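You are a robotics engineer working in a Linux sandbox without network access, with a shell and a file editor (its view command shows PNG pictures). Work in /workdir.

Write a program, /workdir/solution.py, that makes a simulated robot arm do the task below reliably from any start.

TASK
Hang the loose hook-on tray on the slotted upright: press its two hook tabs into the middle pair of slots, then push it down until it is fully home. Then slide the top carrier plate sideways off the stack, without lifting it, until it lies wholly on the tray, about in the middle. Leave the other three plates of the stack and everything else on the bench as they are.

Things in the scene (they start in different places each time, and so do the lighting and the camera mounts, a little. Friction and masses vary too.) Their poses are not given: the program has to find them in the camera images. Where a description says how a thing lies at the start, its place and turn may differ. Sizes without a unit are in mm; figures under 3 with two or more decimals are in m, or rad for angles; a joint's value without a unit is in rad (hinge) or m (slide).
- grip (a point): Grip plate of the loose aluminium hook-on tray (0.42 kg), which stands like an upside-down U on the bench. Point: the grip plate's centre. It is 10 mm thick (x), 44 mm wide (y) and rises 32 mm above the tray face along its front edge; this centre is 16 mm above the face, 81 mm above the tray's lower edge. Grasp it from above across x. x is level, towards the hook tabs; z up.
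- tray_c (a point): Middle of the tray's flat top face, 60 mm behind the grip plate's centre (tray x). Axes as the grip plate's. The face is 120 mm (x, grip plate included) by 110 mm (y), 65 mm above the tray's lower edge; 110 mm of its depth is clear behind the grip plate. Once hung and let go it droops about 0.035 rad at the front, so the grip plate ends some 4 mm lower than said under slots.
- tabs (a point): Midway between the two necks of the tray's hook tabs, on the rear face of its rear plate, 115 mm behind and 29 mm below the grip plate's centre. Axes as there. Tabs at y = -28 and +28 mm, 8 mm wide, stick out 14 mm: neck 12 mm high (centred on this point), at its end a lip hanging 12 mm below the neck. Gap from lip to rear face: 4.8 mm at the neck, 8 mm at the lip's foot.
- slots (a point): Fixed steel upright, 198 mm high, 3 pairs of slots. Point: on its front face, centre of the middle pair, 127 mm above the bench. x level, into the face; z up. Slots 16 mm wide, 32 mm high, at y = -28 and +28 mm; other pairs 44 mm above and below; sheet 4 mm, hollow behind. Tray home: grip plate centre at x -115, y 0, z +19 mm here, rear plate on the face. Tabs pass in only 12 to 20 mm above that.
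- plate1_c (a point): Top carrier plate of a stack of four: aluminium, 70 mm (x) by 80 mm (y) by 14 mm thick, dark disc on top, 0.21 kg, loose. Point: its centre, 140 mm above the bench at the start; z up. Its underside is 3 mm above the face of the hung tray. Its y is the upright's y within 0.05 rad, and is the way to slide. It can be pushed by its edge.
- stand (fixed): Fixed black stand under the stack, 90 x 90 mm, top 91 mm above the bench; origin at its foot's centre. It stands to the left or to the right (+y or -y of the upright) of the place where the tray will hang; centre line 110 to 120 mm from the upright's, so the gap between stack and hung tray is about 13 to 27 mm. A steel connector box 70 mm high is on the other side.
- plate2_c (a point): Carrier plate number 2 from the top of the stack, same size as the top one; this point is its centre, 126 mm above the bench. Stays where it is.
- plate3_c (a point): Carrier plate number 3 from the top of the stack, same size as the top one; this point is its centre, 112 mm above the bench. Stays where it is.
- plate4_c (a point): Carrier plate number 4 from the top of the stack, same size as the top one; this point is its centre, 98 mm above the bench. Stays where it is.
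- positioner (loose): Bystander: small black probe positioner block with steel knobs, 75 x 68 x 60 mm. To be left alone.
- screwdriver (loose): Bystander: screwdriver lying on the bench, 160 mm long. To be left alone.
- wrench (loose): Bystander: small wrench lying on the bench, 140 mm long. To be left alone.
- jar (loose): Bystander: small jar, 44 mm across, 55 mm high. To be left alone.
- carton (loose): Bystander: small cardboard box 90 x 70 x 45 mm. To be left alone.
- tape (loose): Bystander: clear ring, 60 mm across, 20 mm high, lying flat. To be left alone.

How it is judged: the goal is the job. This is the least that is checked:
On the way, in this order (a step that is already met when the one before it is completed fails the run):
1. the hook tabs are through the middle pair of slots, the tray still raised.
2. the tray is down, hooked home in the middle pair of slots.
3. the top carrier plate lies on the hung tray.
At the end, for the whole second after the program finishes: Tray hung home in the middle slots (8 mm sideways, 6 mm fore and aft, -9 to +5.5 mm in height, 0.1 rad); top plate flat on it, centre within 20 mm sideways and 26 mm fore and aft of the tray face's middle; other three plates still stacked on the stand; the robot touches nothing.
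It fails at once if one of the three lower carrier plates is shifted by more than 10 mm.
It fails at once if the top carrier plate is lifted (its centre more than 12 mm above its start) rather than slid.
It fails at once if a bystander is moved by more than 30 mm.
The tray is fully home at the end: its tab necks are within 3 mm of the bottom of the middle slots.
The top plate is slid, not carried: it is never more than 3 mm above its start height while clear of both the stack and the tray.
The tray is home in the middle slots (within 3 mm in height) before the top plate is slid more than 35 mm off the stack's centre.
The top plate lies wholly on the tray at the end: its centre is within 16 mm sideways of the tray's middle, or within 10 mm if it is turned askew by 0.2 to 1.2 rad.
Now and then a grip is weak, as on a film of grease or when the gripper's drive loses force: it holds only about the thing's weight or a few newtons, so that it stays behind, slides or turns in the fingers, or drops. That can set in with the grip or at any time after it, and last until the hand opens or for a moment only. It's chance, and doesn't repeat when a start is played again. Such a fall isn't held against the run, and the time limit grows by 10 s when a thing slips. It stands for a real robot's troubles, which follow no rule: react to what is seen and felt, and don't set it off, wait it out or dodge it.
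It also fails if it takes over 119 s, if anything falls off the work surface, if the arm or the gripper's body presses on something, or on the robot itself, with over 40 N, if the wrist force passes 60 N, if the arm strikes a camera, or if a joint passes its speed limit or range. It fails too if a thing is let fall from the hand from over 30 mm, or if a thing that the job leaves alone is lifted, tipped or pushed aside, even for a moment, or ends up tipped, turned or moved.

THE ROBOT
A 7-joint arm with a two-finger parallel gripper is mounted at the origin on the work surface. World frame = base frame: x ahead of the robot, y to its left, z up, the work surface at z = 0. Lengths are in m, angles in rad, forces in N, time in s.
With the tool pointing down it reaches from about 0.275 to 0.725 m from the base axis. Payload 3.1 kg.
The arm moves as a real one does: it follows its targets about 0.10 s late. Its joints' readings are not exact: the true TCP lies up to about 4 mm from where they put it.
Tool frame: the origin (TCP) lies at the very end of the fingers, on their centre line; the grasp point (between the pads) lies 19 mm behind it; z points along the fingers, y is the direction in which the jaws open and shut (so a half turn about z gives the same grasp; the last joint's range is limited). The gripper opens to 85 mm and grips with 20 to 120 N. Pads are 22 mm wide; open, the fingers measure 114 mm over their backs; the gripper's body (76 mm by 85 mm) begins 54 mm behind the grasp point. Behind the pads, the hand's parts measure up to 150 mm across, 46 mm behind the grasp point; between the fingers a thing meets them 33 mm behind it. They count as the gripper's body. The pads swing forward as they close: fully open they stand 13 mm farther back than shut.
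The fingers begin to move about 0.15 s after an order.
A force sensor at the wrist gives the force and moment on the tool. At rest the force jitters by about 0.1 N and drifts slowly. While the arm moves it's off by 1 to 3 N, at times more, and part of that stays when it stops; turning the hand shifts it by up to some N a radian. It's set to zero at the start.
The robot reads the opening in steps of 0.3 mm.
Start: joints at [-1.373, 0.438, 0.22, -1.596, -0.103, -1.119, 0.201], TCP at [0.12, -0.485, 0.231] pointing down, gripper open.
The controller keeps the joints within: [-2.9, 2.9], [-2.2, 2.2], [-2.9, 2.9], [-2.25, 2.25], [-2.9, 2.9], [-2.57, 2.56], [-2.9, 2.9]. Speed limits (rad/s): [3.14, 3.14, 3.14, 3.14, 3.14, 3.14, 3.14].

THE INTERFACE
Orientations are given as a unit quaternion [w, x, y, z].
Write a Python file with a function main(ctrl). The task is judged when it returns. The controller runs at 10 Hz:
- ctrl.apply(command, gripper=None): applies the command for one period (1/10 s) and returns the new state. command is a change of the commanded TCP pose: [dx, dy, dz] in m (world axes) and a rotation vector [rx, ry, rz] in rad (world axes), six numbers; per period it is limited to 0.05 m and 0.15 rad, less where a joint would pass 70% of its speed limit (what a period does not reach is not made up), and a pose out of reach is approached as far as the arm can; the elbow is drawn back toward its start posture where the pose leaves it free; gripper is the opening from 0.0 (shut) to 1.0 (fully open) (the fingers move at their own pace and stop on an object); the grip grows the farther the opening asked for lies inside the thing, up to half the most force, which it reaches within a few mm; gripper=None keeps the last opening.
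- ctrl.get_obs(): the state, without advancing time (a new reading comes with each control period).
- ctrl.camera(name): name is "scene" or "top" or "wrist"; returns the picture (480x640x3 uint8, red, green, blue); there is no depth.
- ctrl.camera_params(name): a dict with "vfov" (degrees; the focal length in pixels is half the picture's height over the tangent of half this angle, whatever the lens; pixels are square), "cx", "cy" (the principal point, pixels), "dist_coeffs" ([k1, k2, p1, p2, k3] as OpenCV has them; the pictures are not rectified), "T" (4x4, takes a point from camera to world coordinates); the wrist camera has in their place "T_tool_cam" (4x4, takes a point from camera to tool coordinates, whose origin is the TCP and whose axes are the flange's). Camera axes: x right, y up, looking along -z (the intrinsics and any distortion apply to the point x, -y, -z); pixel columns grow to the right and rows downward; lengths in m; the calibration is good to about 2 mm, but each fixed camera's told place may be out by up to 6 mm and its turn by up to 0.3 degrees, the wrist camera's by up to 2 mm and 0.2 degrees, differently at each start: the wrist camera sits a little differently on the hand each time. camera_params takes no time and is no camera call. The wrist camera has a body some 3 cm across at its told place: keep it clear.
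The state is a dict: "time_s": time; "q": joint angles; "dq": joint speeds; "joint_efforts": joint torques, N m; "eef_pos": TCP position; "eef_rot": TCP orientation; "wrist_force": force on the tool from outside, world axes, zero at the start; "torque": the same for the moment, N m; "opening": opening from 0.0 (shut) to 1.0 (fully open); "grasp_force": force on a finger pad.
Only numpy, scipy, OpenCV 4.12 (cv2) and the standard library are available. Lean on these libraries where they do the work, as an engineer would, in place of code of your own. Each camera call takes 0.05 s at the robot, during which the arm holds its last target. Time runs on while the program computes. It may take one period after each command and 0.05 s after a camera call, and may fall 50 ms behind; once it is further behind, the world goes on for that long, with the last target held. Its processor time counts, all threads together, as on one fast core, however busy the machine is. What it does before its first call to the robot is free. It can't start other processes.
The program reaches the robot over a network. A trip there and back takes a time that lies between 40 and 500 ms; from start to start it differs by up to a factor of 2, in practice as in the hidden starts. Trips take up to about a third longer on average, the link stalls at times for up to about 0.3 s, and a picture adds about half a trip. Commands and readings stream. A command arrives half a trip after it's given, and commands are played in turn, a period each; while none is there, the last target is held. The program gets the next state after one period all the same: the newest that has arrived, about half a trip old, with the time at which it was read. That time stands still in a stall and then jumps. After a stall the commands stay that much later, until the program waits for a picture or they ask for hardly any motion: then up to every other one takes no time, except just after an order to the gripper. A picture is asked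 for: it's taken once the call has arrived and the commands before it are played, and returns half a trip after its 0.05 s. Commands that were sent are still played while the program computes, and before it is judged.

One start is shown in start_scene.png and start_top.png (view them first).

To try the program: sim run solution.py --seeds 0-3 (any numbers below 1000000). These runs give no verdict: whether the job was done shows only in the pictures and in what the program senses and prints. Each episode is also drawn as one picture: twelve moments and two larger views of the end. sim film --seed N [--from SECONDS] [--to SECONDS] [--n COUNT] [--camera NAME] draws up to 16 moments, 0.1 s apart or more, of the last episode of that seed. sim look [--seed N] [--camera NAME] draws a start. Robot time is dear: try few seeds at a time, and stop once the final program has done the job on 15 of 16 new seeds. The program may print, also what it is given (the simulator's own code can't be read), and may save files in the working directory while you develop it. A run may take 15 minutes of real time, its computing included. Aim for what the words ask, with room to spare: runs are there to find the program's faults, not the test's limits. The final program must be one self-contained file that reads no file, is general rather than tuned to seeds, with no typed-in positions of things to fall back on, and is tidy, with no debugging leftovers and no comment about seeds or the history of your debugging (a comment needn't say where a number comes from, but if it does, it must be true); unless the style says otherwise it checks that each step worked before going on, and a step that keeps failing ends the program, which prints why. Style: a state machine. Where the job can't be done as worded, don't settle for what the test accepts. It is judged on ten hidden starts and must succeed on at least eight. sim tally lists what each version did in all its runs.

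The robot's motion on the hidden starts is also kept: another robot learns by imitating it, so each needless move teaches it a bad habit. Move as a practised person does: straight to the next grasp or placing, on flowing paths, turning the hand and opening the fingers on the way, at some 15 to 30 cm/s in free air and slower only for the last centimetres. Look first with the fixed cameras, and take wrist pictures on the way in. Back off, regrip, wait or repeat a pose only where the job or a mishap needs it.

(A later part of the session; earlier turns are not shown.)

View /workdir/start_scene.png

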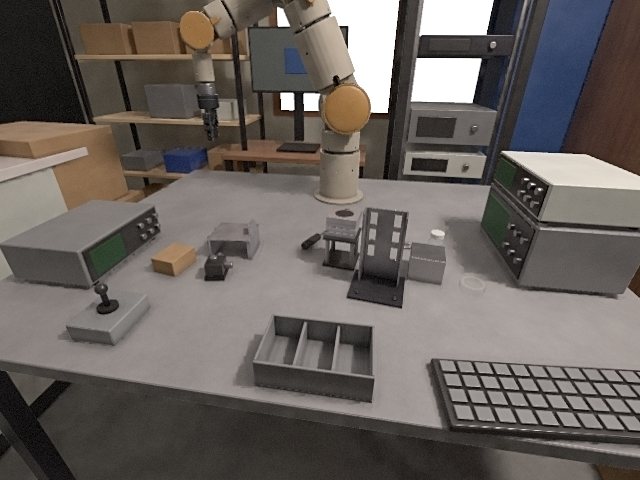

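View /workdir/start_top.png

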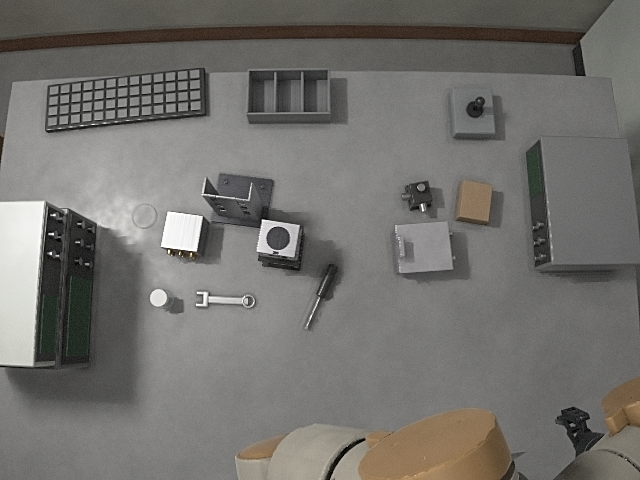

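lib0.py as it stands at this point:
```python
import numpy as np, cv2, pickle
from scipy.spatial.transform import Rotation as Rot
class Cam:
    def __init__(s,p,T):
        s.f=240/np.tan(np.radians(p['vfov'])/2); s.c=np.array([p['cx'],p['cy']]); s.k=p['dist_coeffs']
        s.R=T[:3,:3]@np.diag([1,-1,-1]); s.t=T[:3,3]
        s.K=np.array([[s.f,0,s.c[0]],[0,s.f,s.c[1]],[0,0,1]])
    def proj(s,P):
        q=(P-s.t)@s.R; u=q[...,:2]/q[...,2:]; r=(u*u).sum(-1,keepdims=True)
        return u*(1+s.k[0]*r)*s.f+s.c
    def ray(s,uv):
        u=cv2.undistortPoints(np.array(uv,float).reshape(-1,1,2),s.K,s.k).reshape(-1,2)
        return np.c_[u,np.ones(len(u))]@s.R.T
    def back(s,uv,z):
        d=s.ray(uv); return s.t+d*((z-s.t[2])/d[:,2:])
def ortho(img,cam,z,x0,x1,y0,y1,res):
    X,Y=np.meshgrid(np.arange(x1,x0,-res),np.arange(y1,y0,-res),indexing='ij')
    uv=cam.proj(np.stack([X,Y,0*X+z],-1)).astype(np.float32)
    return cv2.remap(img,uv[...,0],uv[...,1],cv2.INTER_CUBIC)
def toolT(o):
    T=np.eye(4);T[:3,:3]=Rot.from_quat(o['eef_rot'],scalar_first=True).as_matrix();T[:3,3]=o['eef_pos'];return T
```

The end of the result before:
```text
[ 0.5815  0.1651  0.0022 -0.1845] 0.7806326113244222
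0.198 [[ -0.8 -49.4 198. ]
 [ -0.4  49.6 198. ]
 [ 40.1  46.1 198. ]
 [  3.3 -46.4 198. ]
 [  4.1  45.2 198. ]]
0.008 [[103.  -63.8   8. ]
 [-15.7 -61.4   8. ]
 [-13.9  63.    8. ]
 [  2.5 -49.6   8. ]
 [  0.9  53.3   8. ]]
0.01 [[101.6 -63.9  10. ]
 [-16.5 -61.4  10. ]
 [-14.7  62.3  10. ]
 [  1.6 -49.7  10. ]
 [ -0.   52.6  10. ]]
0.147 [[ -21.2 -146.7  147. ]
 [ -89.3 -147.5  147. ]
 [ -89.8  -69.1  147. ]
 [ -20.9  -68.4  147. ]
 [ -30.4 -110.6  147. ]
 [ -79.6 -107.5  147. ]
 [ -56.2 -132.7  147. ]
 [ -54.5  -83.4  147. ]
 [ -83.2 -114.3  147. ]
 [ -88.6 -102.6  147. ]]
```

```bash
cd /workdir; cat > vis.py <<'E'
import itertools

import cv2
import numpy as np
from scipy.spatial.transform import Rotation

cv2.setNumThreads(1)
MM = 1e-3


# ---------------------------------------------------------------- poses (4x4 matrices)

def pose(xyz, yaw=0.0):
    T = np.eye(4)
    T[:3, :3] = Rotation.from_euler("z", yaw).as_matrix()
    T[:3, 3] = xyz
    return T


def at(T, x, y, z, yaw=0.0):
    """The pose that lies x, y, z millimetres from T along T's own axes."""
    return T @ pose(np.array([x, y, z]) * MM, yaw)


def transform(T, points):
    return points @ T[:3, :3].T + T[:3, 3]


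def relative(A, B):
    return np.linalg.inv(A) @ B


def yaw_of(T):
    return np.arctan2(T[1, 0], T[0, 0])


def wrap(angle):
    return (angle + np.pi) % (2 * np.pi) - np.pi


def rotvec(T):
    return Rotation.from_matrix(T[:3, :3]).as_rotvec()


def nudged(T, step):
    """T moved by [translation, rotation vector], both in its own axes."""
    D = pose(step[:3])
    D[:3, :3] = Rotation.from_rotvec(step[3:]).as_matrix()
    return T @ D


# ---------------------------------------------------------------- edge models (mm)

class Model:
    """Points along a thing's edges, and the boxes that make up its solid."""

    def __init__(self, lines, boxes, spacing):
        points, tangents = [], []
        for line in lines:
            line = np.array(line, float)
            for a, b in zip(line, line[1:]):
                length = np.linalg.norm(b - a)
                n = max(1, round(length / spacing))
                points += [a + (b - a) * (i + 1) / (n + 1) for i in range(n)]
                tangents += [(b - a) / length] * n
        self.points, self.tangents = np.array(points) * MM, np.array(tangents)
        self.boxes = np.sort(np.array(boxes, float).reshape(-1, 3, 2), axis=2) * MM


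def level_rect(x0, x1, y0, y1, z):
    return [(x0, y0, z), (x1, y0, z), (x1, y1, z), (x0, y1, z), (x0, y0, z)]


def upright_rect(x, y0, y1, z0, z1):
    return [(x, y0, z0), (x, y1, z0), (x, y1, z1), (x, y0, z1), (x, y0, z0)]


def tray_model():
    """Origin at the grip plate's centre."""
    lines = [[(-5, -22, -16), (-5, -55, -16), (115, -55, -16), (115, 55, -16), (-5, 55, -16), (-5, 22, -16)],
             level_rect(-5, 5, -22, 22, 16), [(-5, -22, -16), (5, -22, -16), (5, 22, -16), (-5, 22, -16)]]
    lines += [[(x, y, -16), (x, y, 16)] for x in (-5, 5) for y in (-22, 22)]
    boxes = [(-5, 115, -55, 55, -21, -16), (-5, 5, -22, 22, -16, 16)]
    for y in (-28, 28):
        tab = [(117, y - 4, -23), (129, y - 4, -23), (129, y + 4, -23), (117, y + 4, -23)]
        lines += [tab, tab]
        boxes.append((115, 129, y - 4, y + 4, -35, -23))
    for x, inner in ((-5, 0), (115, 110)):
        lines.append([(x, -50, -21), (x, -50, -81), (x, 50, -81), (x, 50, -21)])
        boxes.append((x, inner, -50, 50, -81, -21))
    return Model(lines, boxes, 5)


def upright_model():
    """Origin at the centre of the middle pair of slots, on the front face."""
    lines = [[(40, -50, 71), (0, -50, 71), (0, 50, 71), (40, 50, 71)],
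             [(40, -46, 71), (4, -46, 71), (4, 46, 71), (40, 46, 71)],
             level_rect(-17, 103, -62.5, 62.5, -119)]
    lines += [[(x, y, -119), (x, y, 71)] for x in (0, 40) for y in (-50, 50)]
    boxes = [(0, 4, -20, 20, -119, 71), (-17, 103, -62.5, 62.5, -127, -119)]
    boxes += [(0, 4, -36, 36, z0, z1) for z0, z1 in ((-119, -60), (-28, -16), (16, 28), (60, 71))]
    for s in (-1, 1):
        boxes += [(0, 4, 36 * s, 50 * s, -119, 71), (0, 40, 46 * s, 50 * s, -119, 71)]
        lines += [upright_rect(x, 20 * s, 36 * s, z - 16, z + 16) for x in (0, 4) for z in (-44, 0, 44)]
    return Model(lines, boxes, 4)


def plate_model():
    """Origin at the plate's centre."""
    disc = [(25 * np.cos(a), 25 * np.sin(a), 7.3) for a in np.linspace(0, 2 * np.pi, 41)]
    return Model([level_rect(-35, 35, -40, 40, 7), disc], [(-35, 35, -40, 40, -7, 7)], 5)


def hand_model(opening):
    """What the gripper hides from the wrist camera, in tool axes."""
    w = 42.5 * opening
    boxes = [(-39, 39, -44, 44, -150, -71), (-21, 21, -w - 24, w + 24, -110, -44),
             (-14, 14, -w - 38, w + 38, -110, -44), (-14, 14, -74, 74, -120, -66)]
    boxes += [(-13, 13, s * (w - 1.5), s * (w + 17), -60, 1) for s in (-1, 1)]
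    return Model([], boxes, 1)


TRAY, UPRIGHT, PLATE = tray_model(), upright_model(), plate_model()
STACK = Model([], [(-36, 36, -41, 41, -49, 7), (-45, 45, -45, 45, -57, -49)], 1)


# ---------------------------------------------------------------- vision

class View:
    """One picture with its camera's pose; finds edge models in it."""

    def __init__(self, image, params, T, hidden_by=()):
        self.focal = image.shape[0] / 2 / np.tan(np.radians(params["vfov"]) / 2)
        self.centre = np.array([params["cx"], params["cy"]])
        self.dist = np.asarray(params["dist_coeffs"], float)
        self.R, self.eye = T[:3, :3] * [1, -1, -1], T[:3, 3]
        self.hidden_by = list(hidden_by)
        self.gray = cv2.cvtColor(image, cv2.COLOR_RGB2GRAY).astype(np.float32)
        smooth = cv2.GaussianBlur(self.gray, (0, 0), 0.7)
        self.gradient = np.dstack([cv2.Sobel(smooth, cv2.CV_32F, 1, 0), cv2.Sobel(smooth, cv2.CV_32F, 0, 1)]) / 8

    def project(self, points):
        q = (points - self.eye) @ self.R
        x, y = (np.clip(q[..., i] / np.maximum(q[..., 2], 1e-3), -1.3, 1.3) for i in (0, 1))
        k1, k2, p1, p2, k3 = self.dist
        r = x * x + y * y
        radial = 1 + r * (k1 + r * (k2 + r * k3))
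        u = x * radial + 2 * p1 * x * y + p2 * (r + 2 * x * x)
        v = y * radial + 2 * p2 * x * y + p1 * (r + 2 * y * y)
        return np.stack([u, v], -1) * self.focal + self.centre

    def plan_view(self, T, half_x, half_y, cell):
        """The picture as it falls on T's xy plane: rows along x, columns along y."""
        x, y = np.meshgrid(np.arange(-half_x, half_x, cell), np.arange(-half_y, half_y, cell), indexing="ij")
        uv = self.project(transform(T, np.stack([x, y, 0 * x], -1))).astype(np.float32)
        return cv2.remap(self.gray, uv, None, cv2.INTER_LINEAR, borderMode=cv2.BORDER_REPLICATE)

    def _edges(self, model, T, others):
        """The visible edge points: pixels, unit normals, and pixel motion per unit of nudge."""
        world = transform(T, model.points)
        uv = self.project(world)
        seen = np.all((uv > 3) & (uv < np.array(self.gray.shape[::-1]) - 4), axis=1)
        for solid, S in [(model, T), *others, *self.hidden_by]:
            inverse = np.linalg.inv(S)
            start = transform(inverse, world)
            ray = transform(inverse, self.eye) - start + 1e-9
            t = (solid.boxes[None] + [1e-4, -1e-4] - start[:, None, :, None]) / ray[:, None, :, None]
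            enter = np.minimum(t[..., 0], t[..., 1]).max(2)
            leave = np.maximum(t[..., 0], t[..., 1]).min(2)
            seen &= ~np.any((enter < leave) & (leave > 0) & (enter < 1), axis=1)
        points, uv, eps = model.points[seen], uv[seen], 1e-4
        moves = np.stack([np.broadcast_to(e, points.shape) for e in np.eye(3)]
                         + [np.cross(e, points) for e in np.eye(3)] + [model.tangents[seen]], 1)
        flow = (self.project(transform(T, points[:, None] + eps * moves)) - uv[:, None]) / eps
        along = flow[:, 6] / (np.linalg.norm(flow[:, 6], axis=1, keepdims=True) + 1e-9)
        return uv, along[:, ::-1] * [1, -1], flow[:, :6]

    def _slopes(self, uv, normal):
        """Brightness slope across and along the edges, at pixels uv[..., point, 2]."""
        flat = uv.reshape(-1, *uv.shape[-2:]).astype(np.float32)
        g = cv2.remap(self.gradient, flat, None, cv2.INTER_LINEAR).reshape(uv.shape)
        nx, ny = normal.astype(np.float32).T
        return g[..., 0] * nx + g[..., 1] * ny, g[..., 0] * ny - g[..., 1] * nx

    def _support(self, uv, normal):
        across, along = self._slopes(uv, normal)
        strength = np.maximum(np.abs(across) - np.abs(along), 0)
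        return (strength / (strength + 3)).mean(-1)

    def score(self, model, T, others=()):
        """How well the picture bears out the model at T, from 0 to 1."""
        uv, normal, _ = self._edges(model, T, others)
        return float(self._support(uv, normal)) if len(uv) >= 15 else 0.0

    def refine(self, model, T, prior, sigma, others=(), reaches=(3, 2, 2, 1.5)):
        """Robust Gauss-Newton fit to the nearest edges, held to `prior` within `sigma`."""
        for reach in reaches:
            uv, normal, flow = self._edges(model, T, others)
            if len(uv) < 15:
                break
            offsets = np.arange(-reach - 0.5, reach + 0.6, 0.5)
            comb = (uv + offsets[:, None, None] * normal)[None] \
                + np.array([-1.5, 0, 1.5])[:, None, None, None] * (normal[:, ::-1] * [1, -1])
            profile = np.abs(self._slopes(comb, normal)[0].mean(0))
            left, mid, right = profile[:-2], profile[1:-1], profile[2:]
            merit = mid * ((mid >= left) & (mid > right)) * np.exp(-0.5 * (offsets[1:-1, None] / reach) ** 2)
            best = merit.argmax(0), np.arange(len(uv))
            bend = np.minimum(left[best] - 2 * mid[best] + right[best], -1e-6)
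            miss = offsets[1:-1][best[0]] + 0.25 * np.clip((left[best] - right[best]) / bend, -1, 1)
            trust = merit[best] ** 2 / (merit[best] ** 2 + 9)
            J = np.einsum("nkd,nd->nk", flow, normal)
            off = relative(prior, T)
            off, stiffness, step = np.r_[off[:3, 3], rotvec(off)], 1 / np.square(sigma), np.zeros(6)
            for _ in range(3):
                w = trust / (1 + ((miss - J @ step) / (0.35 * reach)) ** 2)
                step = np.linalg.solve((J.T * w) @ J + np.diag(stiffness), (J.T * w) @ miss - stiffness * off)
            T = nudged(T, step)
        return T

    def locate(self, model, guess, spans, sigma, others=(), starts=3):
        """Grid search about a guess, then a fit from the best few. Returns (pose, score).

        spans gives (half range, step) for each of the six nudge axes that is searched."""
        uv, normal, flow = self._edges(model, guess, others)
        if len(uv) < 15:
            return guess, 0.0
        axes = [np.arange(-spans[i][0], spans[i][0] + 1e-9, spans[i][1]) if i in spans else [0.0] for i in range(6)]
        grid = np.array(list(itertools.product(*axes)), np.float32)
        some = slice(None, None, max(1, len(uv) // 120))
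        uv, normal, flow = uv[some], normal[some], flow[some]
        shift = (grid @ flow.transpose(1, 0, 2).reshape(6, -1).astype(np.float32)).reshape(len(grid), -1, 2)
        support = self._support(shift + uv.astype(np.float32), normal)
        found = []
        for _ in range(starts):
            best = support.argmax()
            T = self.refine(model, nudged(guess, grid[best].astype(float)), guess, sigma, others)
            found.append((T, self.score(model, T, others)))
            support[np.square(shift[:, ::8] - shift[best, ::8]).sum(2).mean(1) < 2.5 ** 2] = -1
        return max(found, key=lambda f: f[1])


def spread(xy, z, tilt, yaw):
    return np.array([xy * MM, xy * MM, z * MM, tilt, tilt, yaw])


def flat_search(reach, step, turn, turn_step):
    return {0: (reach * MM, step * MM), 1: (reach * MM, step * MM), 5: (turn, turn_step)}


GRIP_HEIGHT, FACE_HEIGHT, SLOTS_HEIGHT, PLATE_HEIGHT = 0.081, 0.065, 0.127, 0.140
ON_BENCH = spread(20, 0.05, 1e-4, 0.2)


def tray_outlines(view, middle, half, count):
    """Centres of the squarish outlines that best match the tray's face, within `half` of `middle`."""
    cell = 2.5 * MM
    plan = cv2.GaussianBlur(view.plan_view(pose([*middle, FACE_HEIGHT]), half, half, cell), (0, 0), 0.7)
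    n = len(plan)
    best, best_yaw = np.zeros((n, n), np.float32), np.zeros((n, n), np.float32)
    for degrees in range(0, 90, 3):
        M = cv2.getRotationMatrix2D((n / 2, n / 2), -degrees, 1)
        turned = cv2.warpAffine(plan, M, (n, n), borderMode=cv2.BORDER_REPLICATE)
        sides = []
        for axis, window in ((0, (19, 1)), (1, (1, 19))):
            slope = np.abs(cv2.blur(cv2.Sobel(turned, cv2.CV_32F, axis, 1 - axis) / 8, window))
            slope = slope / (slope + 2)
            side = np.sqrt(np.roll(slope, 11, 1 - axis) * np.roll(slope, -11, 1 - axis))
            sides.append([np.roll(side, d, axis) * np.roll(side, -d, axis) for d in (24, 22)])
        match = np.maximum(sides[0][0] * sides[1][1], sides[0][1] * sides[1][0])
        match = cv2.warpAffine(match, M, (n, n), flags=cv2.INTER_LINEAR | cv2.WARP_INVERSE_MAP)
        best_yaw[match > best] = np.radians(degrees)
        best = np.maximum(best, match)
    x, y = (np.indices((n, n)) * cell - half) + np.reshape(middle, (2, 1, 1))
    best[(np.hypot(x, y) < 0.2) | (np.hypot(x, y) > 0.76)] = 0
    found = []
    for _ in range(count):
        i = np.unravel_index(best.argmax(), best.shape)
        found.append(pose([x[i], y[i], GRIP_HEIGHT], best_yaw[i]))
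        best[np.hypot(x - x[i], y - y[i]) < 0.03] = 0
    return found


def quarter_turns(centre):
    """The four tray poses whose face is centred on `centre`."""
    return [at(at(centre, 0, 0, 0, k * np.pi / 2), -55, 0, 0) for k in range(4)]


def find_tray(view, middle, half, second=None):
    """The tray standing on the bench; a second view helps to tell its front from its rear."""
    found = []
    for centre in tray_outlines(view, middle, half, 3):
        for guess in quarter_turns(centre):
            T = view.refine(TRAY, guess, guess, ON_BENCH, reaches=(4, 3, 2))
            found.append((T, view.score(TRAY, T)))
    found = sorted(found, key=lambda f: -f[1])[:4]
    if second is not None:
        found = [(T, (2 * score + second.locate(TRAY, T, flat_search(21, 1.5, 0, 1), ON_BENCH, starts=1)[1]) / 3)
                 for T, score in found]
    DEBUG['tray'] = found
    return max(found, key=lambda f: f[1])


def find_station(top):
    """The top plate, by its dark disc, and the upright that stands beside and behind it."""
    cell, middle, half = 2 * MM, np.array([0.45, 0.0]), np.array([0.3, 0.5])
    plan = top.plan_view(pose([*middle, PLATE_HEIGHT + 7 * MM]), *half, cell)
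    radius = np.hypot(*(np.indices((35, 35)) - 17)) * cell
    match = cv2.matchTemplate(plan, (radius > 25 * MM).astype(np.float32), cv2.TM_CCOEFF_NORMED)
    xy = middle - half + (np.array(np.unravel_index(match.argmax(), match.shape)) + 17) * cell
    facing = np.arctan2(xy[1], xy[0]) / 2
    plate, _ = max((top.locate(PLATE, pose([*xy, PLATE_HEIGHT], facing + turn), flat_search(2, 2, 0.15, 0.05),
                               ON_BENCH, starts=1) for turn in (-0.6, -0.3, 0, 0.3, 0.6)), key=lambda f: f[1])
    upright, score = max((top.locate(UPRIGHT, at(plate, 55, 115 * side, -13), flat_search(14, 2, 0.08, 0.02),
                                     ON_BENCH, [(STACK, plate)], starts=2) for side in (-1, 1)), key=lambda f: f[1])
    return plate, upright, score
DEBUG = {}
E
cat > dbg.py <<'E'
import numpy as np,cv2
def draw(view,img,items,k=3,crop=None):
    o=cv2.resize(np.ascontiguousarray(img[...,::-1]),None,fx=k,fy=k,interpolation=cv2.INTER_CUBIC);al=[]
    for (m,T,oth),col in zip(items,[(0,0,255),(0,255,0),(255,100,0),(0,255,255)]):
        uv,_,_=view._edges(m,T,oth);al.append(uv)
        for p in uv: cv2.circle(o,tuple(np.round(((p+.5)*k-.5)*4).astype(int)),4,col,-1,cv2.LINE_AA,2)
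    if crop:
        c=np.vstack(al).mean(0);o=cv2.getRectSubPix(o,(crop[0]*k,crop[1]*k),tuple(c*k))
    return o
def mont(L,n):
    L=L+[L[0]*0]*(-len(L)%n)
    return np.vstack([np.hstack(L[i:i+n]) for i in range(0,len(L),n)])
E
cat > t1.py <<'E'
from vis import *; from dbg import *; import pickle,glob,time
np.set_printoptions(suppress=True,precision=3,linewidth=200)
A=[];B=[]
for f in sorted(glob.glob('data/s*.pkl')):
    d=pickle.load(open(f,'rb'));t=time.process_time()
    top=View(d['top'],d['top_p'],d['top_p']['T']);sc=View(d['scene'],d['scene_p'],d['scene_p']['T'])
    T,s=find_tray(top,(.35,0),.6,sc);t1=time.process_time()
    P,U,su=find_station(top);t2=time.process_time()
    print(f,T[:2,3],'%.2f'%yaw_of(T),np.array([x[1] for x in DEBUG['tray']]),np.array([top.score(TRAY,x[0]) for x in DEBUG['tray']]),U[:2,3],'%.2f %.2f'%(yaw_of(U),su),(relative(U,P)[:2,3]*1e3).round(1),'%.3f'%yaw_of(relative(U,P)),'%.2f %.2f'%(t1-t,t2-t1))
    T2=sc.locate(TRAY,T,flat_search(21,1.5,0,1),ON_BENCH)[0]
    A+=[draw(top,d['top'],[(TRAY,T,())],3,(100,100)),draw(sc,d['scene'],[(TRAY,T2,())],3,(100,100))]
    B+=[draw(top,d['top'],[(UPRIGHT,U,[(STACK,P)]),(PLATE,P,())],3,(150,120))]
cv2.imwrite('pics/a.png',mont(A,6));cv2.imwrite('pics/b.png',mont(B,4))
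E
OMP_NUM_THREADS=1 python3 t1.py
```

View /workdir/pics/a.png

View /workdir/pics/b.png

```text
data/s000.pkl [ 0.453 -0.339] 0.69 [0.677 0.577 0.352 0.356] [0.737 0.646 0.391 0.347] [0.586 0.16 ] -0.18 0.57 [ -57.  -108.2] -0.000 0.32 0.10
data/s001.pkl [ 0.586 -0.25 ] -1.69 [0.654 0.478 0.372 0.394] [0.729 0.543 0.41  0.393] [0.674 0.216] 0.21 0.65 [ -54.5 -118.9] -0.024 0.32 0.10
data/s002.pkl [ 0.39  -0.342] 0.90 [0.573 0.467 0.369 0.341] [0.578 0.458 0.366 0.348] [0.642 0.162] -0.15 0.59 [ -57.5 -113.4] -0.037 0.32 0.11
data/s003.pkl [ 0.373 -0.224] 1.06 [0.624 0.532 0.458 0.426] [0.664 0.528 0.474 0.447] [0.652 0.158] 0.05 0.62 [ -53.8 -118.6] -0.033 0.32 0.10
data/s004.pkl [ 0.412 -0.142] -1.99 [0.753 0.568 0.41  0.378] [0.777 0.632 0.392 0.39 ] [0.638 0.17 ] -0.17 0.57 [ -51.2 -114.7] -0.012 0.31 0.10
data/s005.pkl [ 0.432 -0.401] 1.10 [0.63  0.53  0.402 0.417] [0.633 0.531 0.429 0.423] [0.692 0.086] -0.07 0.63 [-57.1 112.9] 0.008 0.30 0.10
data/s006.pkl [ 0.441 -0.263] 0.59 [0.66  0.506 0.396 0.433] [0.71  0.527 0.403 0.384] [0.578 0.048] -0.02 0.60 [-50.3 115.8] -0.037 0.26 0.09
data/s007.pkl [ 0.424 -0.282] -1.15 [0.654 0.502 0.483 0.469] [0.7   0.553 0.507 0.502] [0.553 0.239] -0.10 0.63 [ -52.6 -115.8] 0.009 0.32 0.10
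data/s008.pkl [ 0.419 -0.412] 0.87 [0.675 0.561 0.418 0.392] [0.684 0.549 0.424 0.384] [0.594 0.083] 0.12 0.63 [-53.8 113.1] 0.015 0.29 0.10
data/s009.pkl [ 0.431 -0.191] -1.05 [0.66  0.532 0.514 0.479] [0.765 0.586 0.568 0.518] [0.696 0.126] 0.14 0.66 [-49.8 121.1] 0.009 0.29 0.10
data/s010.pkl [ 0.409 -0.186] -0.56 [0.625 0.485 0.48  0.485] [0.689 0.535 0.53  0.514] [0.672 0.055] -0.13 0.59 [ -56.8 -110.4] -0.010 0.33 0.10
data/s011.pkl [ 0.296 -0.379] -0.00 [0.72  0.548 0.407 0.425] [0.751 0.551 0.429 0.422] [ 0.547 -0.018] -0.22 0.64 [-62.8 115.9] 0.053 0.28 0.09
```

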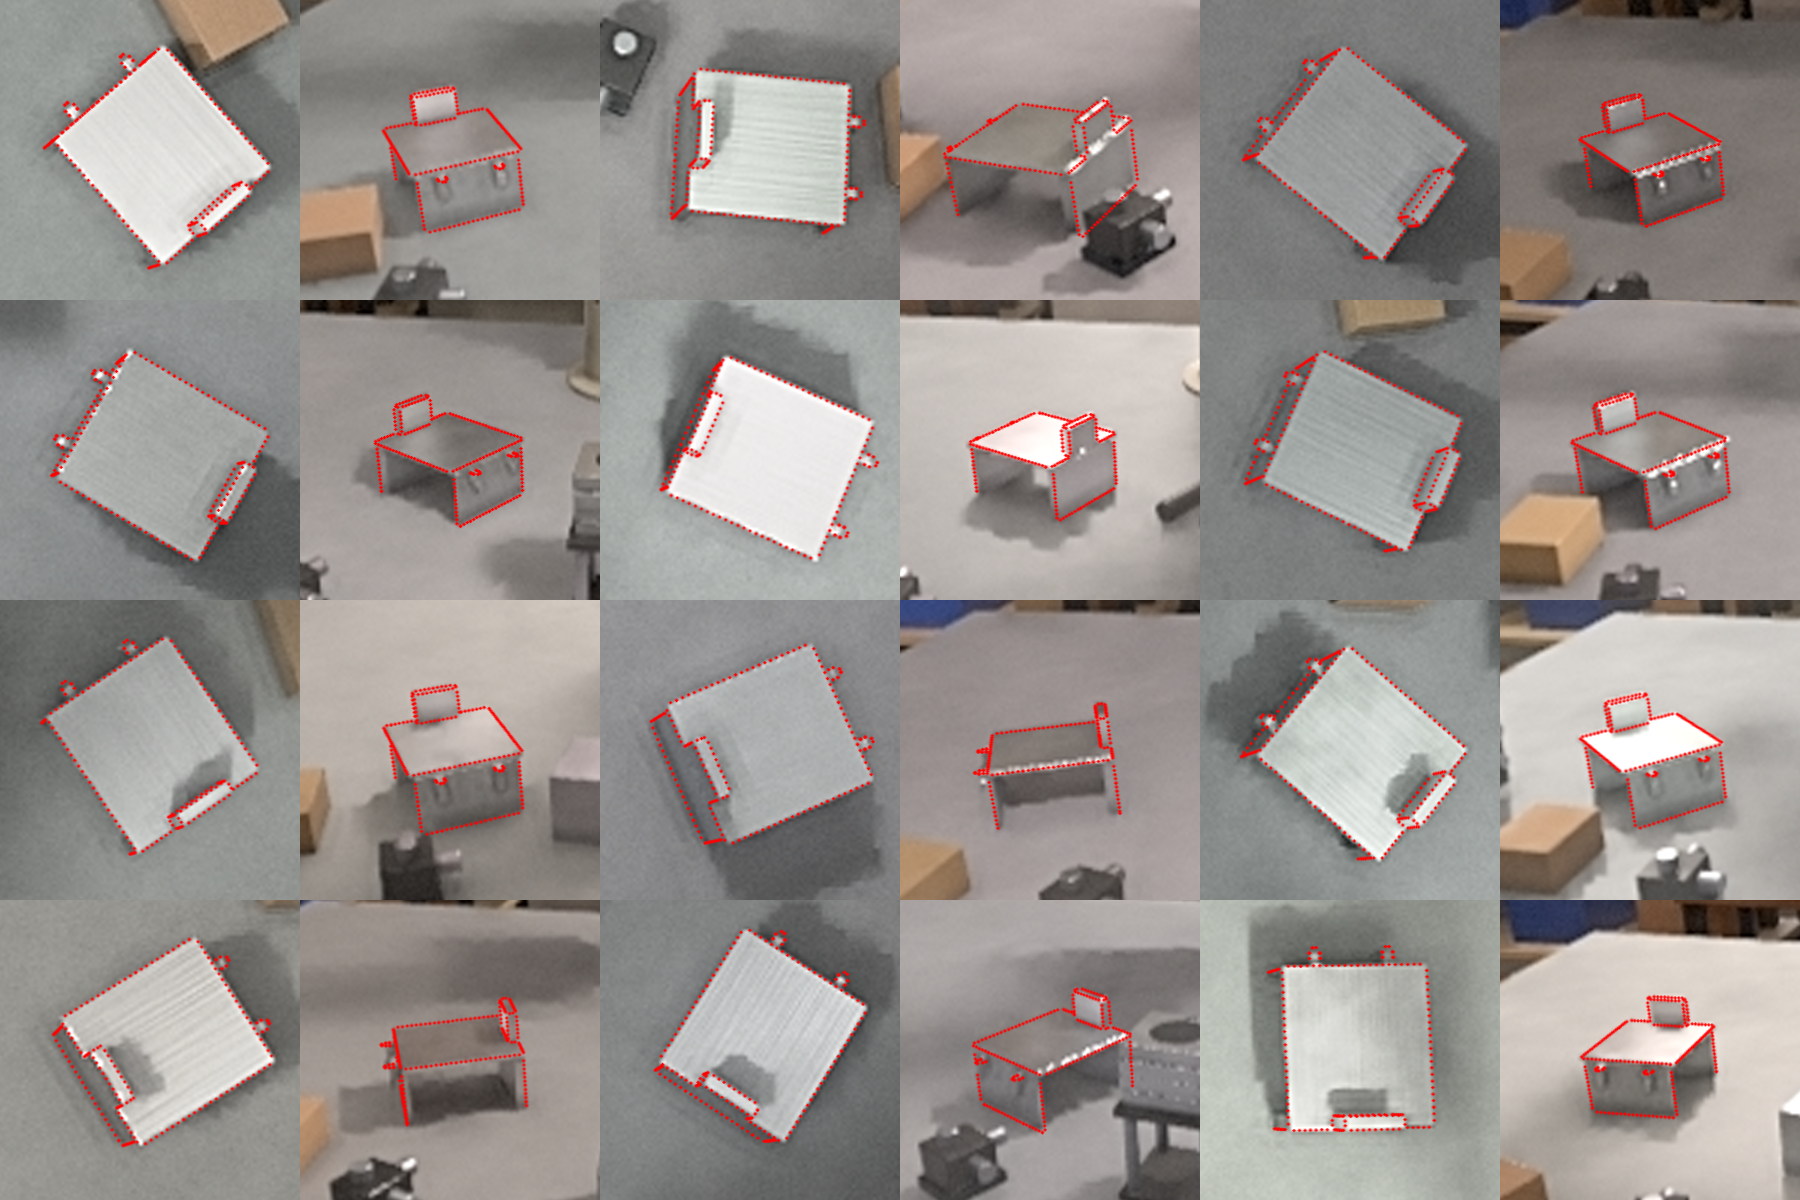

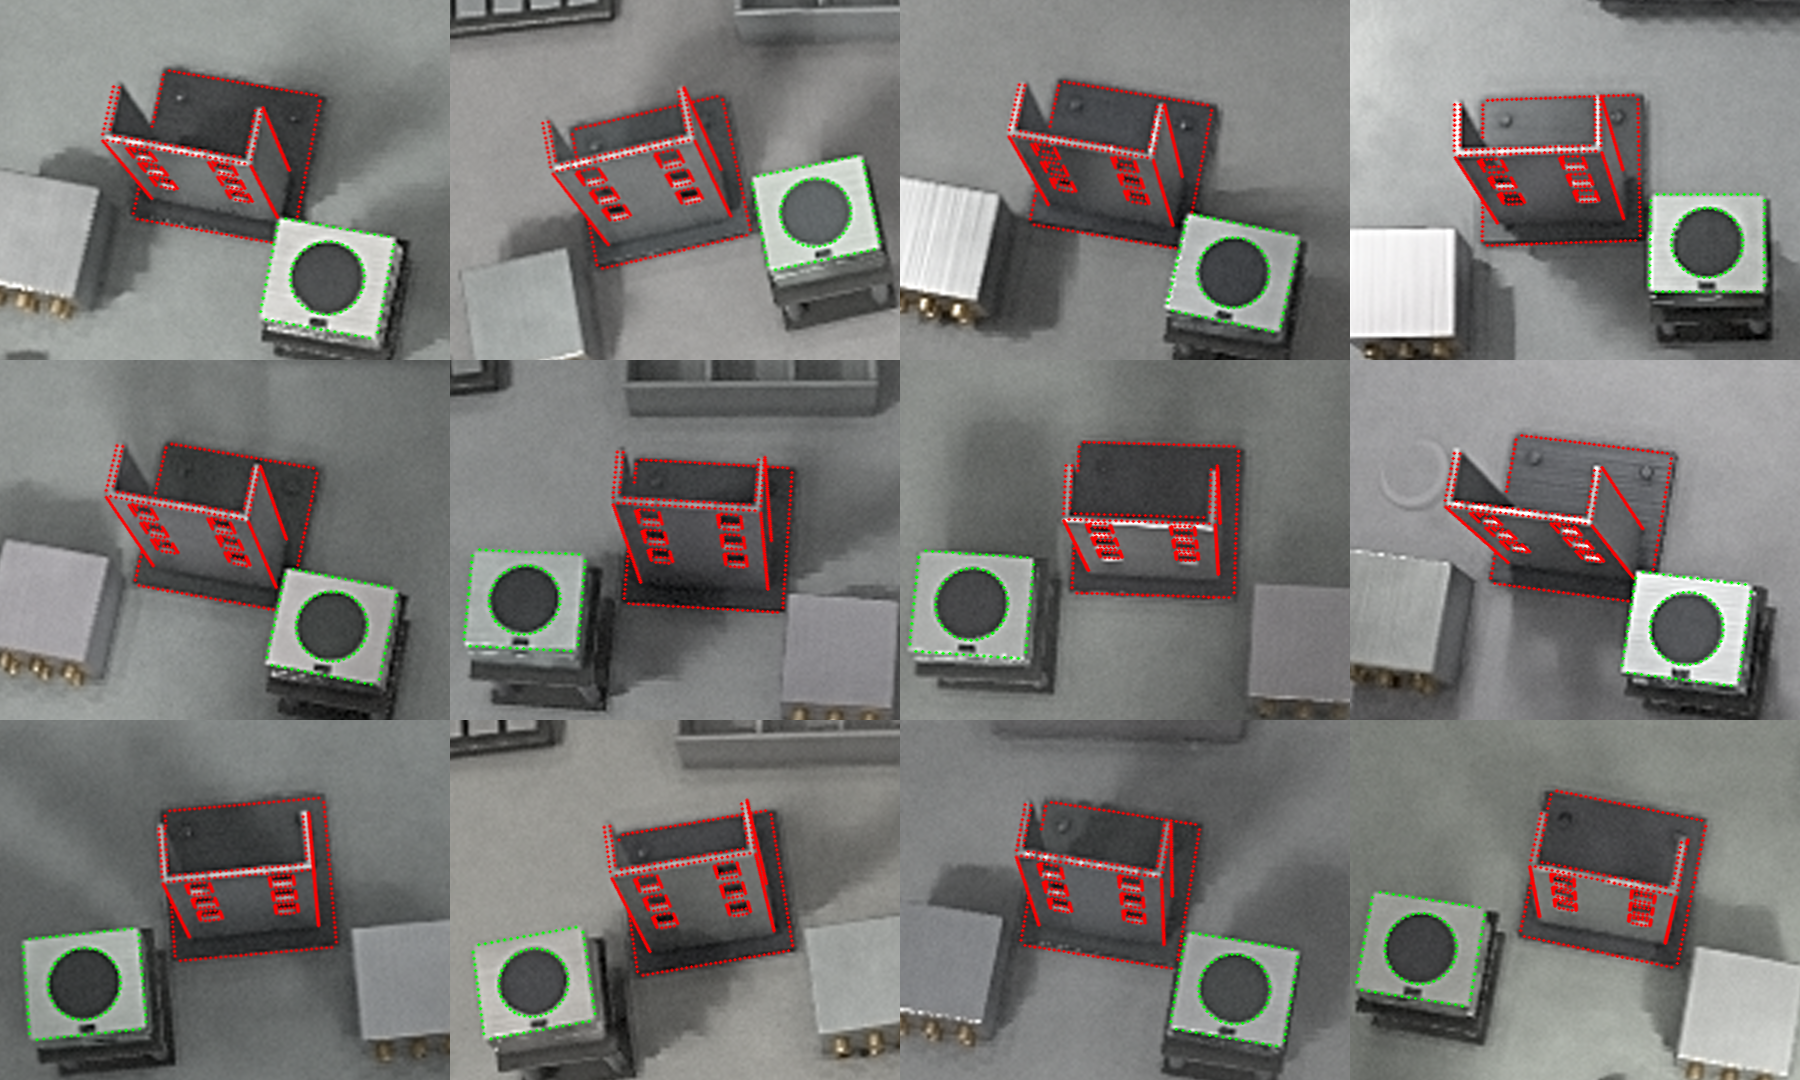

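```bash
cd /workdir; cat > t2.py <<'E'
from vis import *; from dbg import *; import pickle,glob,time,vis
from lib0 import toolT
np.set_printoptions(suppress=True,precision=3,linewidth=200)
V={'top':[],'scene':[],'wrist':[]}
for f in sorted(glob.glob('data/s*.pkl')):
    d=pickle.load(open(f,'rb'))
    top=View(d['top'],d['top_p'],d['top_p']['T']);sc=View(d['scene'],d['scene_p'],d['scene_p']['T'])
    P,U,su=find_station(top)
    U2,s2=sc.locate(UPRIGHT,U,flat_search(21,1.5,.04,.02),ON_BENCH)
    V['top'].append((top,U,P));V['scene'].append((sc,U2,P))
    print(f,(relative(U,U2)[:2,3]*1e3).round(1),'%.3f %.2f'%(yaw_of(relative(U,U2)),s2))
s,l,p=pickle.load(open('data/ex1.pkl','rb'));U0,P0=V['top'][0][1:];L=[]
for im,o in s[2:]:
    H=toolT(o);v=View(im,p,H@p['T_tool_cam'],[(hand_model(o['opening']),H)])
    U,su=v.locate(UPRIGHT,U0,{**flat_search(10,1.5,.02,.02),2:(.003,.003)},spread(10,4,.004,.04),[(STACK,P0)])
    P,sp=v.locate(PLATE,P0,{**flat_search(10,1.5,.02,.02),2:(.003,.003)},spread(10,4,.004,.04))
    print(U[:3,3]*1e3,yaw_of(U),su,P[:3,3]*1e3,yaw_of(P),sp);V['wrist'].append((v,U,P))
    L.append(draw(v,im,[(UPRIGHT,U,[(STACK,P)]),(PLATE,P,())],2)[:800])
cv2.imwrite('pics/a.png',mont([L[0][:,:900],L[1][:,:900],L[2][:,:900],L[3][:,380:]],2))
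def scan(name,fn,vals):
    for k in V:
        r=[np.mean([v.score(Model(fn(a),UPRIGHT.boxes[:0],2),U) for v,U,P in V[k]]) for a in vals]
        print(name,k,vals[int(np.argmax(r))],np.round(r,2))
scan('bx0',lambda a:[[(a,-60,-119),(a,60,-119)]],np.arange(-22,-11.))
scan('bx1',lambda a:[[(a,-60,-119),(a,60,-119)]],np.arange(97,109.))
scan('by',lambda a:[[(20,-a,-119),(100,-a,-119)],[(20,a,-119),(100,a,-119)]],np.arange(59,69.))
scan('fl',lambda a:[[(a,-50,-50),(a,-50,70)],[(a,50,-50),(a,50,70)]],np.arange(35,48.))
scan('w',lambda a:[[(0,-a,-50),(0,-a,70)],[(0,a,-50),(0,a,70)]],np.arange(46,55.))
for v,U,P in V['wrist'][:3]:
    print([round(v.score(Model([[(r*np.cos(a),r*np.sin(a),7.3) for a in np.linspace(0,6.28,41)]],[],2),P),2) for r in (24,24.5,25,25.5,26)])
E
OMP_NUM_THREADS=1 python3 t2.py
```

View /workdir/pics/a.png

```text
data/s000.pkl [-18.5  -5.2] -0.025 0.75
data/s001.pkl [ 15.  -14.6] 0.058 0.78
data/s002.pkl [-3.3  0.3] -0.033 0.73
data/s003.pkl [8.8 2.6] -0.028 0.76
data/s004.pkl [-2.5  0.9] 0.023 0.75
data/s005.pkl [ 0.6 -0.8] 0.005 0.78
data/s006.pkl [4.5 1.6] -0.003 0.75
data/s007.pkl [6.  3.3] -0.011 0.71
data/s008.pkl [19.9  2.2] 0.043 0.69
data/s009.pkl [-9.1  1.1] -0.030 0.78
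data/s010.pkl [3.4 6.4] 0.006 0.74
data/s011.pkl [ 7.1 -0.6] -0.021 0.76
[582.665 165.331 127.622] -0.18284875251568852 0.6806517839431763 [509.026  68.357 138.913] -0.17408323384322744 0.8414257764816284
[582.031 164.28  128.578] -0.19272953420024327 0.6911893486976624 [507.721  67.499 140.728] -0.1785321711720407 0.8195533752441406
[580.74  165.408 127.637] -0.1803252941732313 0.5947525501251221 [505.58   67.867 140.933] -0.17231437936659946 0.889800488948822
[575.968 163.636 132.544] -0.17816227582017347 0.6712377071380615 [510.017  63.514 140.   ] -0.1817881727341049 0.0
bx0 top -18.0 [0.63 0.7  0.75 0.78 0.8  0.79 0.73 0.66 0.49 0.3  0.19]
bx0 scene -18.0 [0.37 0.38 0.38 0.38 0.38 0.38 0.38 0.37 0.36 0.35 0.34]
bx0 wrist -17.0 [0.28 0.43 0.57 0.7  0.78 0.82 0.73 0.53 0.61 0.44 0.44]
bx1 top 106.0 [0.13 0.14 0.2  0.35 0.52 0.65 0.73 0.77 0.79 0.8  0.78 0.75]
bx1 scene 107.0 [0.55 0.59 0.61 0.62 0.64 0.67 0.68 0.67 0.64 0.66 0.69 0.65]
bx1 wrist 105.0 [0.05 0.06 0.07 0.07 0.1  0.11 0.12 0.16 0.2  0.19 0.16 0.15]
by top 68.0 [0.15 0.21 0.28 0.36 0.44 0.5  0.54 0.57 0.59 0.6 ]
by scene 65.0 [0.26 0.37 0.49 0.61 0.69 0.73 0.74 0.73 0.69 0.64]
by wrist 65.0 [0.14 0.19 0.3  0.36 0.38 0.41 0.42 0.35 0.27 0.21]
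fl top 41.0 [0.52 0.54 0.56 0.58 0.61 0.62 0.63 0.62 0.61 0.6  0.58 0.56 0.52]
fl scene 38.0 [0.72 0.73 0.74 0.74 0.74 0.73 0.73 0.71 0.7  0.69 0.69 0.68 0.66]
fl wrist 46.0 [0.18 0.15 0.14 0.12 0.1  0.1  0.12 0.21 0.14 0.18 0.21 0.22 0.22]
w top 50.0 [0.32 0.49 0.6  0.65 0.66 0.64 0.57 0.48 0.35]
w scene 49.0 [0.63 0.69 0.74 0.75 0.73 0.68 0.63 0.56 0.44]
w wrist 50.0 [0.07 0.1  0.31 0.49 0.67 0.59 0.24 0.12 0.2 ]
[0.85, 0.91, 0.92, 0.9, 0.84]
[0.54, 0.87, 0.91, 0.86, 0.55]
[0.85, 0.91, 0.92, 0.9, 0.8]
```

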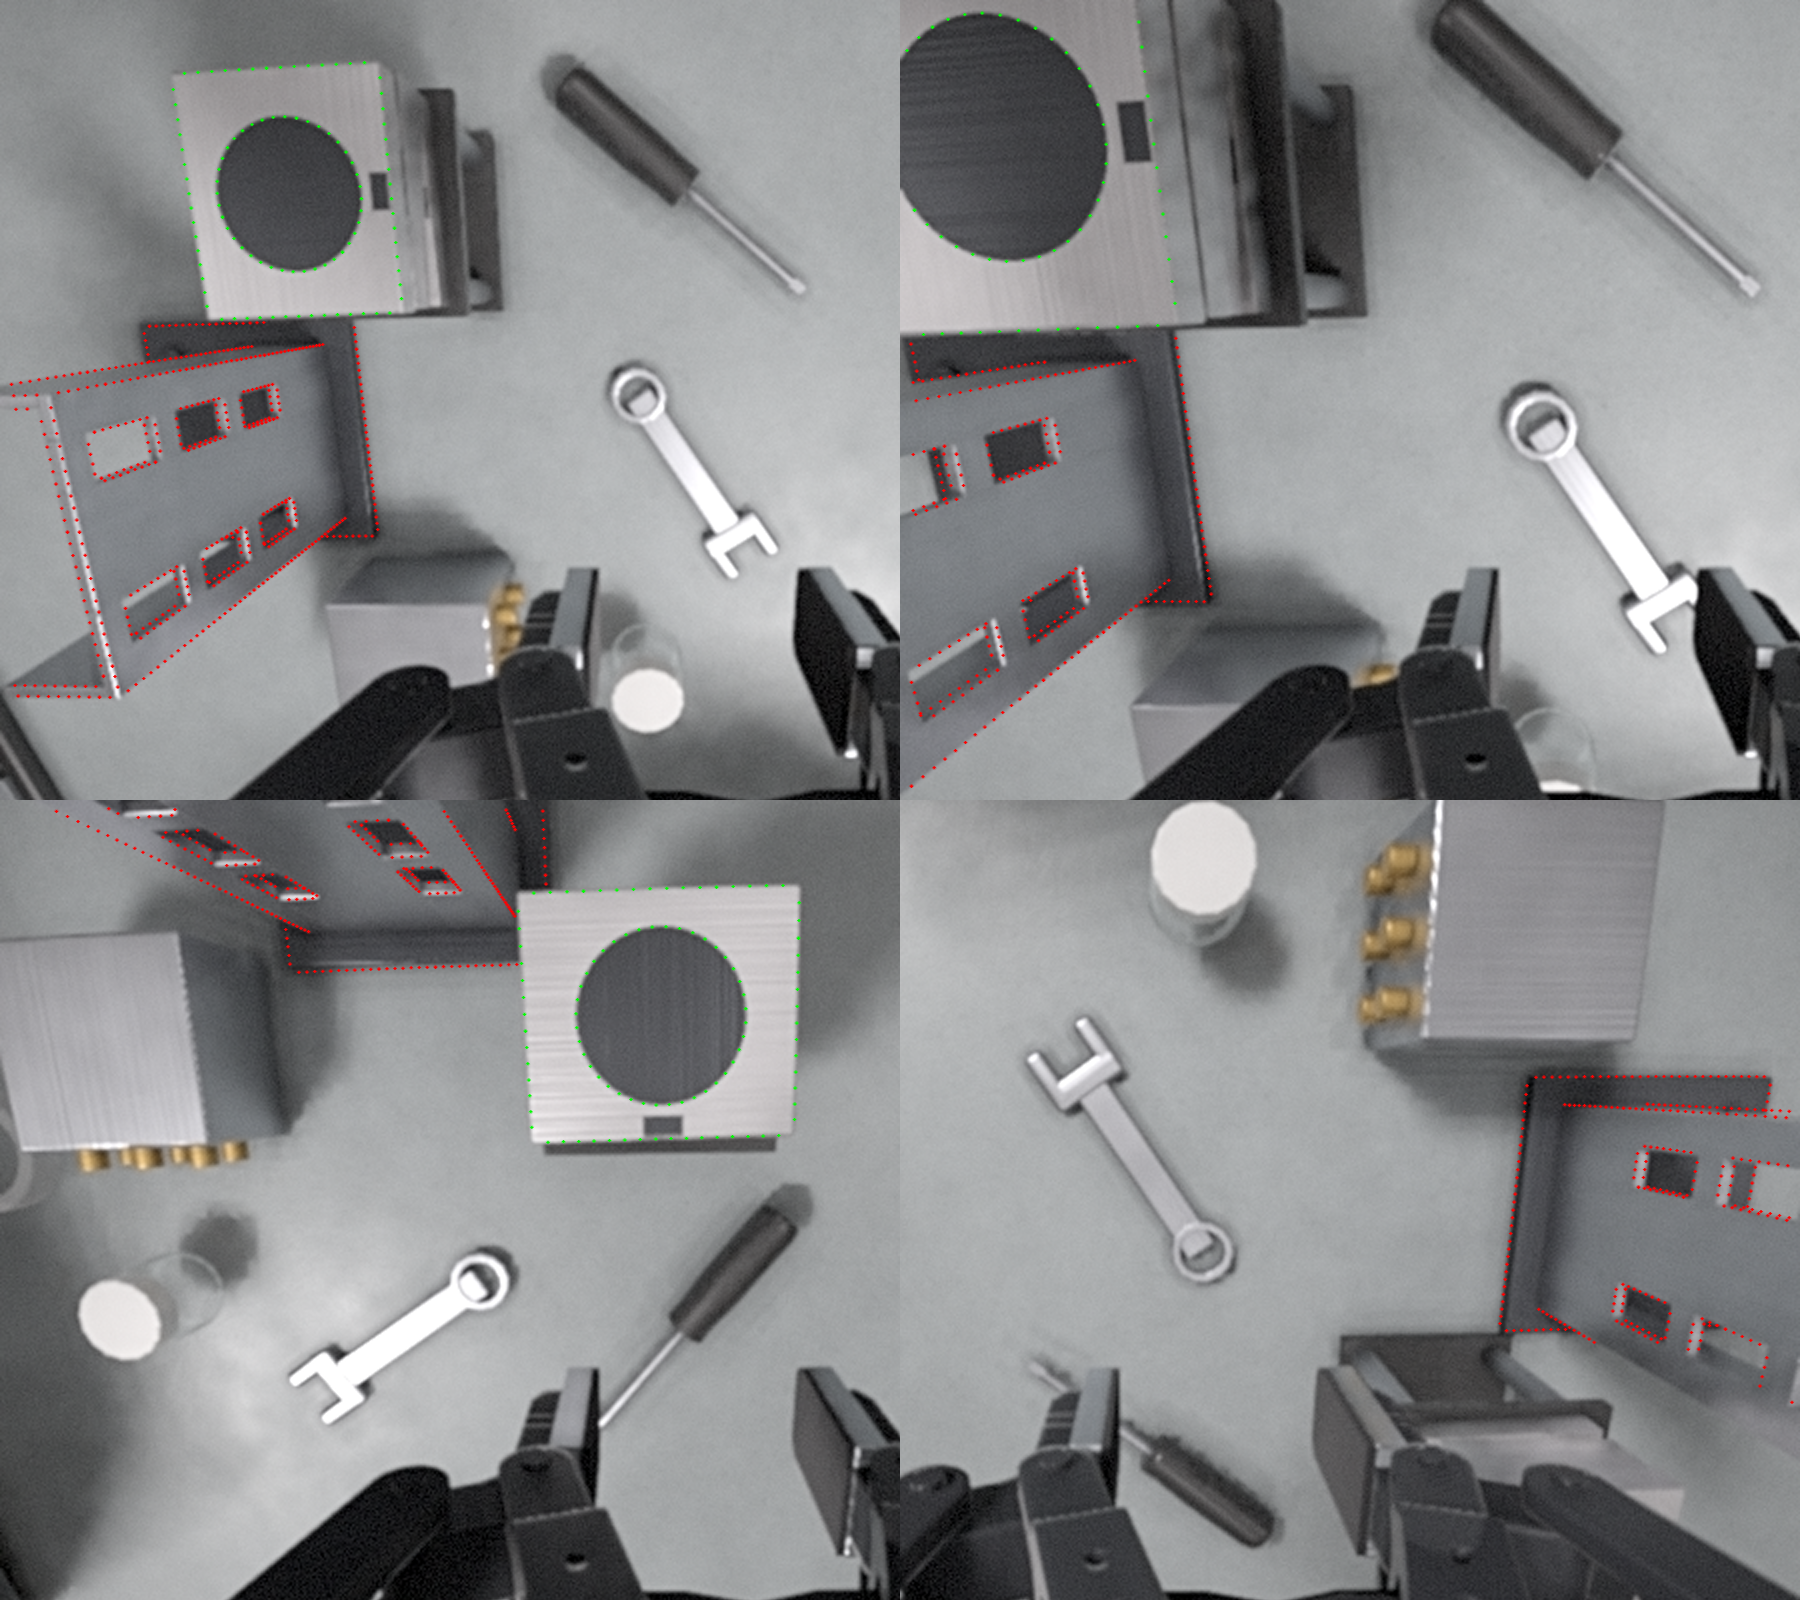

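```bash
cd /workdir; sed -i 's/level_rect(-17, 103, -62.5, 62.5, -119)/level_rect(-15, 105, -65, 65, -119)/; s/(-17, 103, -62.5, 62.5, -127, -119)/(-15, 105, -65, 65, -127, -119)/; s/(40, -50, 71)/(44, -50, 71)/; s/(40, 50, 71)/(44, 50, 71)/; s/(40, -46, 71)/(44, -46, 71)/; s/(40, 46, 71)/(44, 46, 71)/; s/for x in (0, 40)/for x in (0, 44)/; s/(0, 40, 46/(0, 44, 46/' vis.py; OMP_NUM_THREADS=1 python3 t2.py;OMP_NUM_THREADS=1 python3 t1.py | cut -c 85-
```

```text
data/s000.pkl [-17.1  -4.9] 0.011 0.78
data/s001.pkl [ 16.  -14.7] 0.043 0.74
data/s002.pkl [-1.   0.2] -0.005 0.77
data/s003.pkl [9.5 4. ] -0.006 0.79
data/s004.pkl [-3.1  1.1] 0.038 0.78
data/s005.pkl [ 1.3 -0.6] 0.011 0.78
data/s006.pkl [7.4 2.1] 0.013 0.75
data/s007.pkl [5.9 3.8] -0.001 0.72
data/s008.pkl [18.9  2.2] 0.017 0.70
data/s009.pkl [-7.7  1.6] -0.025 0.78
data/s010.pkl [2.7 6.3] 0.005 0.75
data/s011.pkl [ 6.6 -0.8] -0.032 0.76
[582.782 165.398 127.288] -0.1773591340225634 0.6823570132255554 [509.026  68.357 138.913] -0.17408323384322744 0.8414257764816284
[582.9   164.284 127.221] -0.17966071316598167 0.7357860803604126 [507.721  67.499 140.728] -0.1785321711720407 0.8195533752441406
[579.995 164.827 129.201] -0.18580632017852278 0.6030930876731873 [505.58   67.867 140.933] -0.17231437936659946 0.889800488948822
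[580.702 161.315 126.547] -0.1820950357646789 0.6475698947906494 [510.017  63.514 140.   ] -0.1817881727341049 0.0
bx0 top -17.0 [0.56 0.64 0.71 0.75 0.78 0.79 0.77 0.74 0.65 0.45 0.28]
bx0 scene -19.0 [0.37 0.38 0.38 0.38 0.38 0.38 0.38 0.37 0.37 0.35 0.34]
bx0 wrist -18.0 [0.34 0.46 0.61 0.73 0.77 0.73 0.71 0.7  0.51 0.45 0.36]
bx1 top 106.0 [0.13 0.13 0.11 0.18 0.37 0.54 0.66 0.74 0.78 0.8  0.8  0.79]
bx1 scene 105.0 [0.51 0.55 0.59 0.59 0.57 0.59 0.67 0.7  0.71 0.68 0.69 0.68]
bx1 wrist 105.0 [0.07 0.06 0.06 0.07 0.05 0.05 0.1  0.18 0.22 0.21 0.18 0.13]
by top 67.0 [0.14 0.19 0.29 0.38 0.45 0.51 0.57 0.6  0.61 0.6 ]
by scene 65.0 [0.22 0.38 0.55 0.65 0.71 0.74 0.76 0.74 0.71 0.67]
by wrist 65.0 [0.12 0.15 0.16 0.2  0.32 0.45 0.48 0.45 0.39 0.3 ]
fl top 41.0 [0.51 0.53 0.56 0.58 0.61 0.62 0.62 0.62 0.61 0.6  0.58 0.56 0.52]
fl scene 39.0 [0.71 0.72 0.72 0.72 0.73 0.72 0.72 0.71 0.71 0.7  0.7  0.69 0.67]
fl wrist 47.0 [0.21 0.18 0.15 0.15 0.13 0.13 0.13 0.15 0.18 0.22 0.25 0.26 0.27]
w top 50.0 [0.34 0.51 0.61 0.66 0.66 0.64 0.57 0.48 0.35]
w scene 49.0 [0.64 0.7  0.74 0.75 0.73 0.68 0.63 0.55 0.43]
w wrist 50.0 [0.09 0.12 0.25 0.5  0.58 0.57 0.32 0.21 0.2 ]
[0.85, 0.91, 0.92, 0.9, 0.84]
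[0.54, 0.87, 0.91, 0.86, 0.55]
[0.85, 0.91, 0.92, 0.9, 0.8]
7] [0.585 0.159] -0.19 0.62 [ -54.9 -108.4] 0.011 0.29 0.10
93] [0.674 0.216] 0.20 0.65 [ -53.5 -119.5] -0.015 0.26 0.09
8] [0.642 0.162] -0.16 0.59 [ -56.5 -114. ] -0.029 0.27 0.09
7] [0.649 0.157] 0.04 0.61 [ -49.2 -118.1] -0.019 0.26 0.09
9 ] [0.637 0.17 ] -0.17 0.59 [ -50.7 -114.3] -0.013 0.27 0.09
3] [0.691 0.086] -0.08 0.64 [-57.5 112.5] 0.017 0.26 0.08
4] [0.575 0.047] -0.03 0.63 [-48.7 115.6] -0.023 0.25 0.09
02] [0.553 0.238] -0.10 0.63 [ -52.3 -115.4] 0.009 0.23 0.08
4] [0.594 0.083] 0.12 0.63 [-52.7 113.6] 0.007 0.23 0.09
18] [0.695 0.125] 0.15 0.69 [-48.  121.6] 0.005 0.26 0.09
14] [0.672 0.055] -0.14 0.61 [ -56.4 -110.7] -0.006 0.24 0.09
22] [ 0.546 -0.018] -0.20 0.62 [-59.7 117.3] 0.032 0.24 0.08
```

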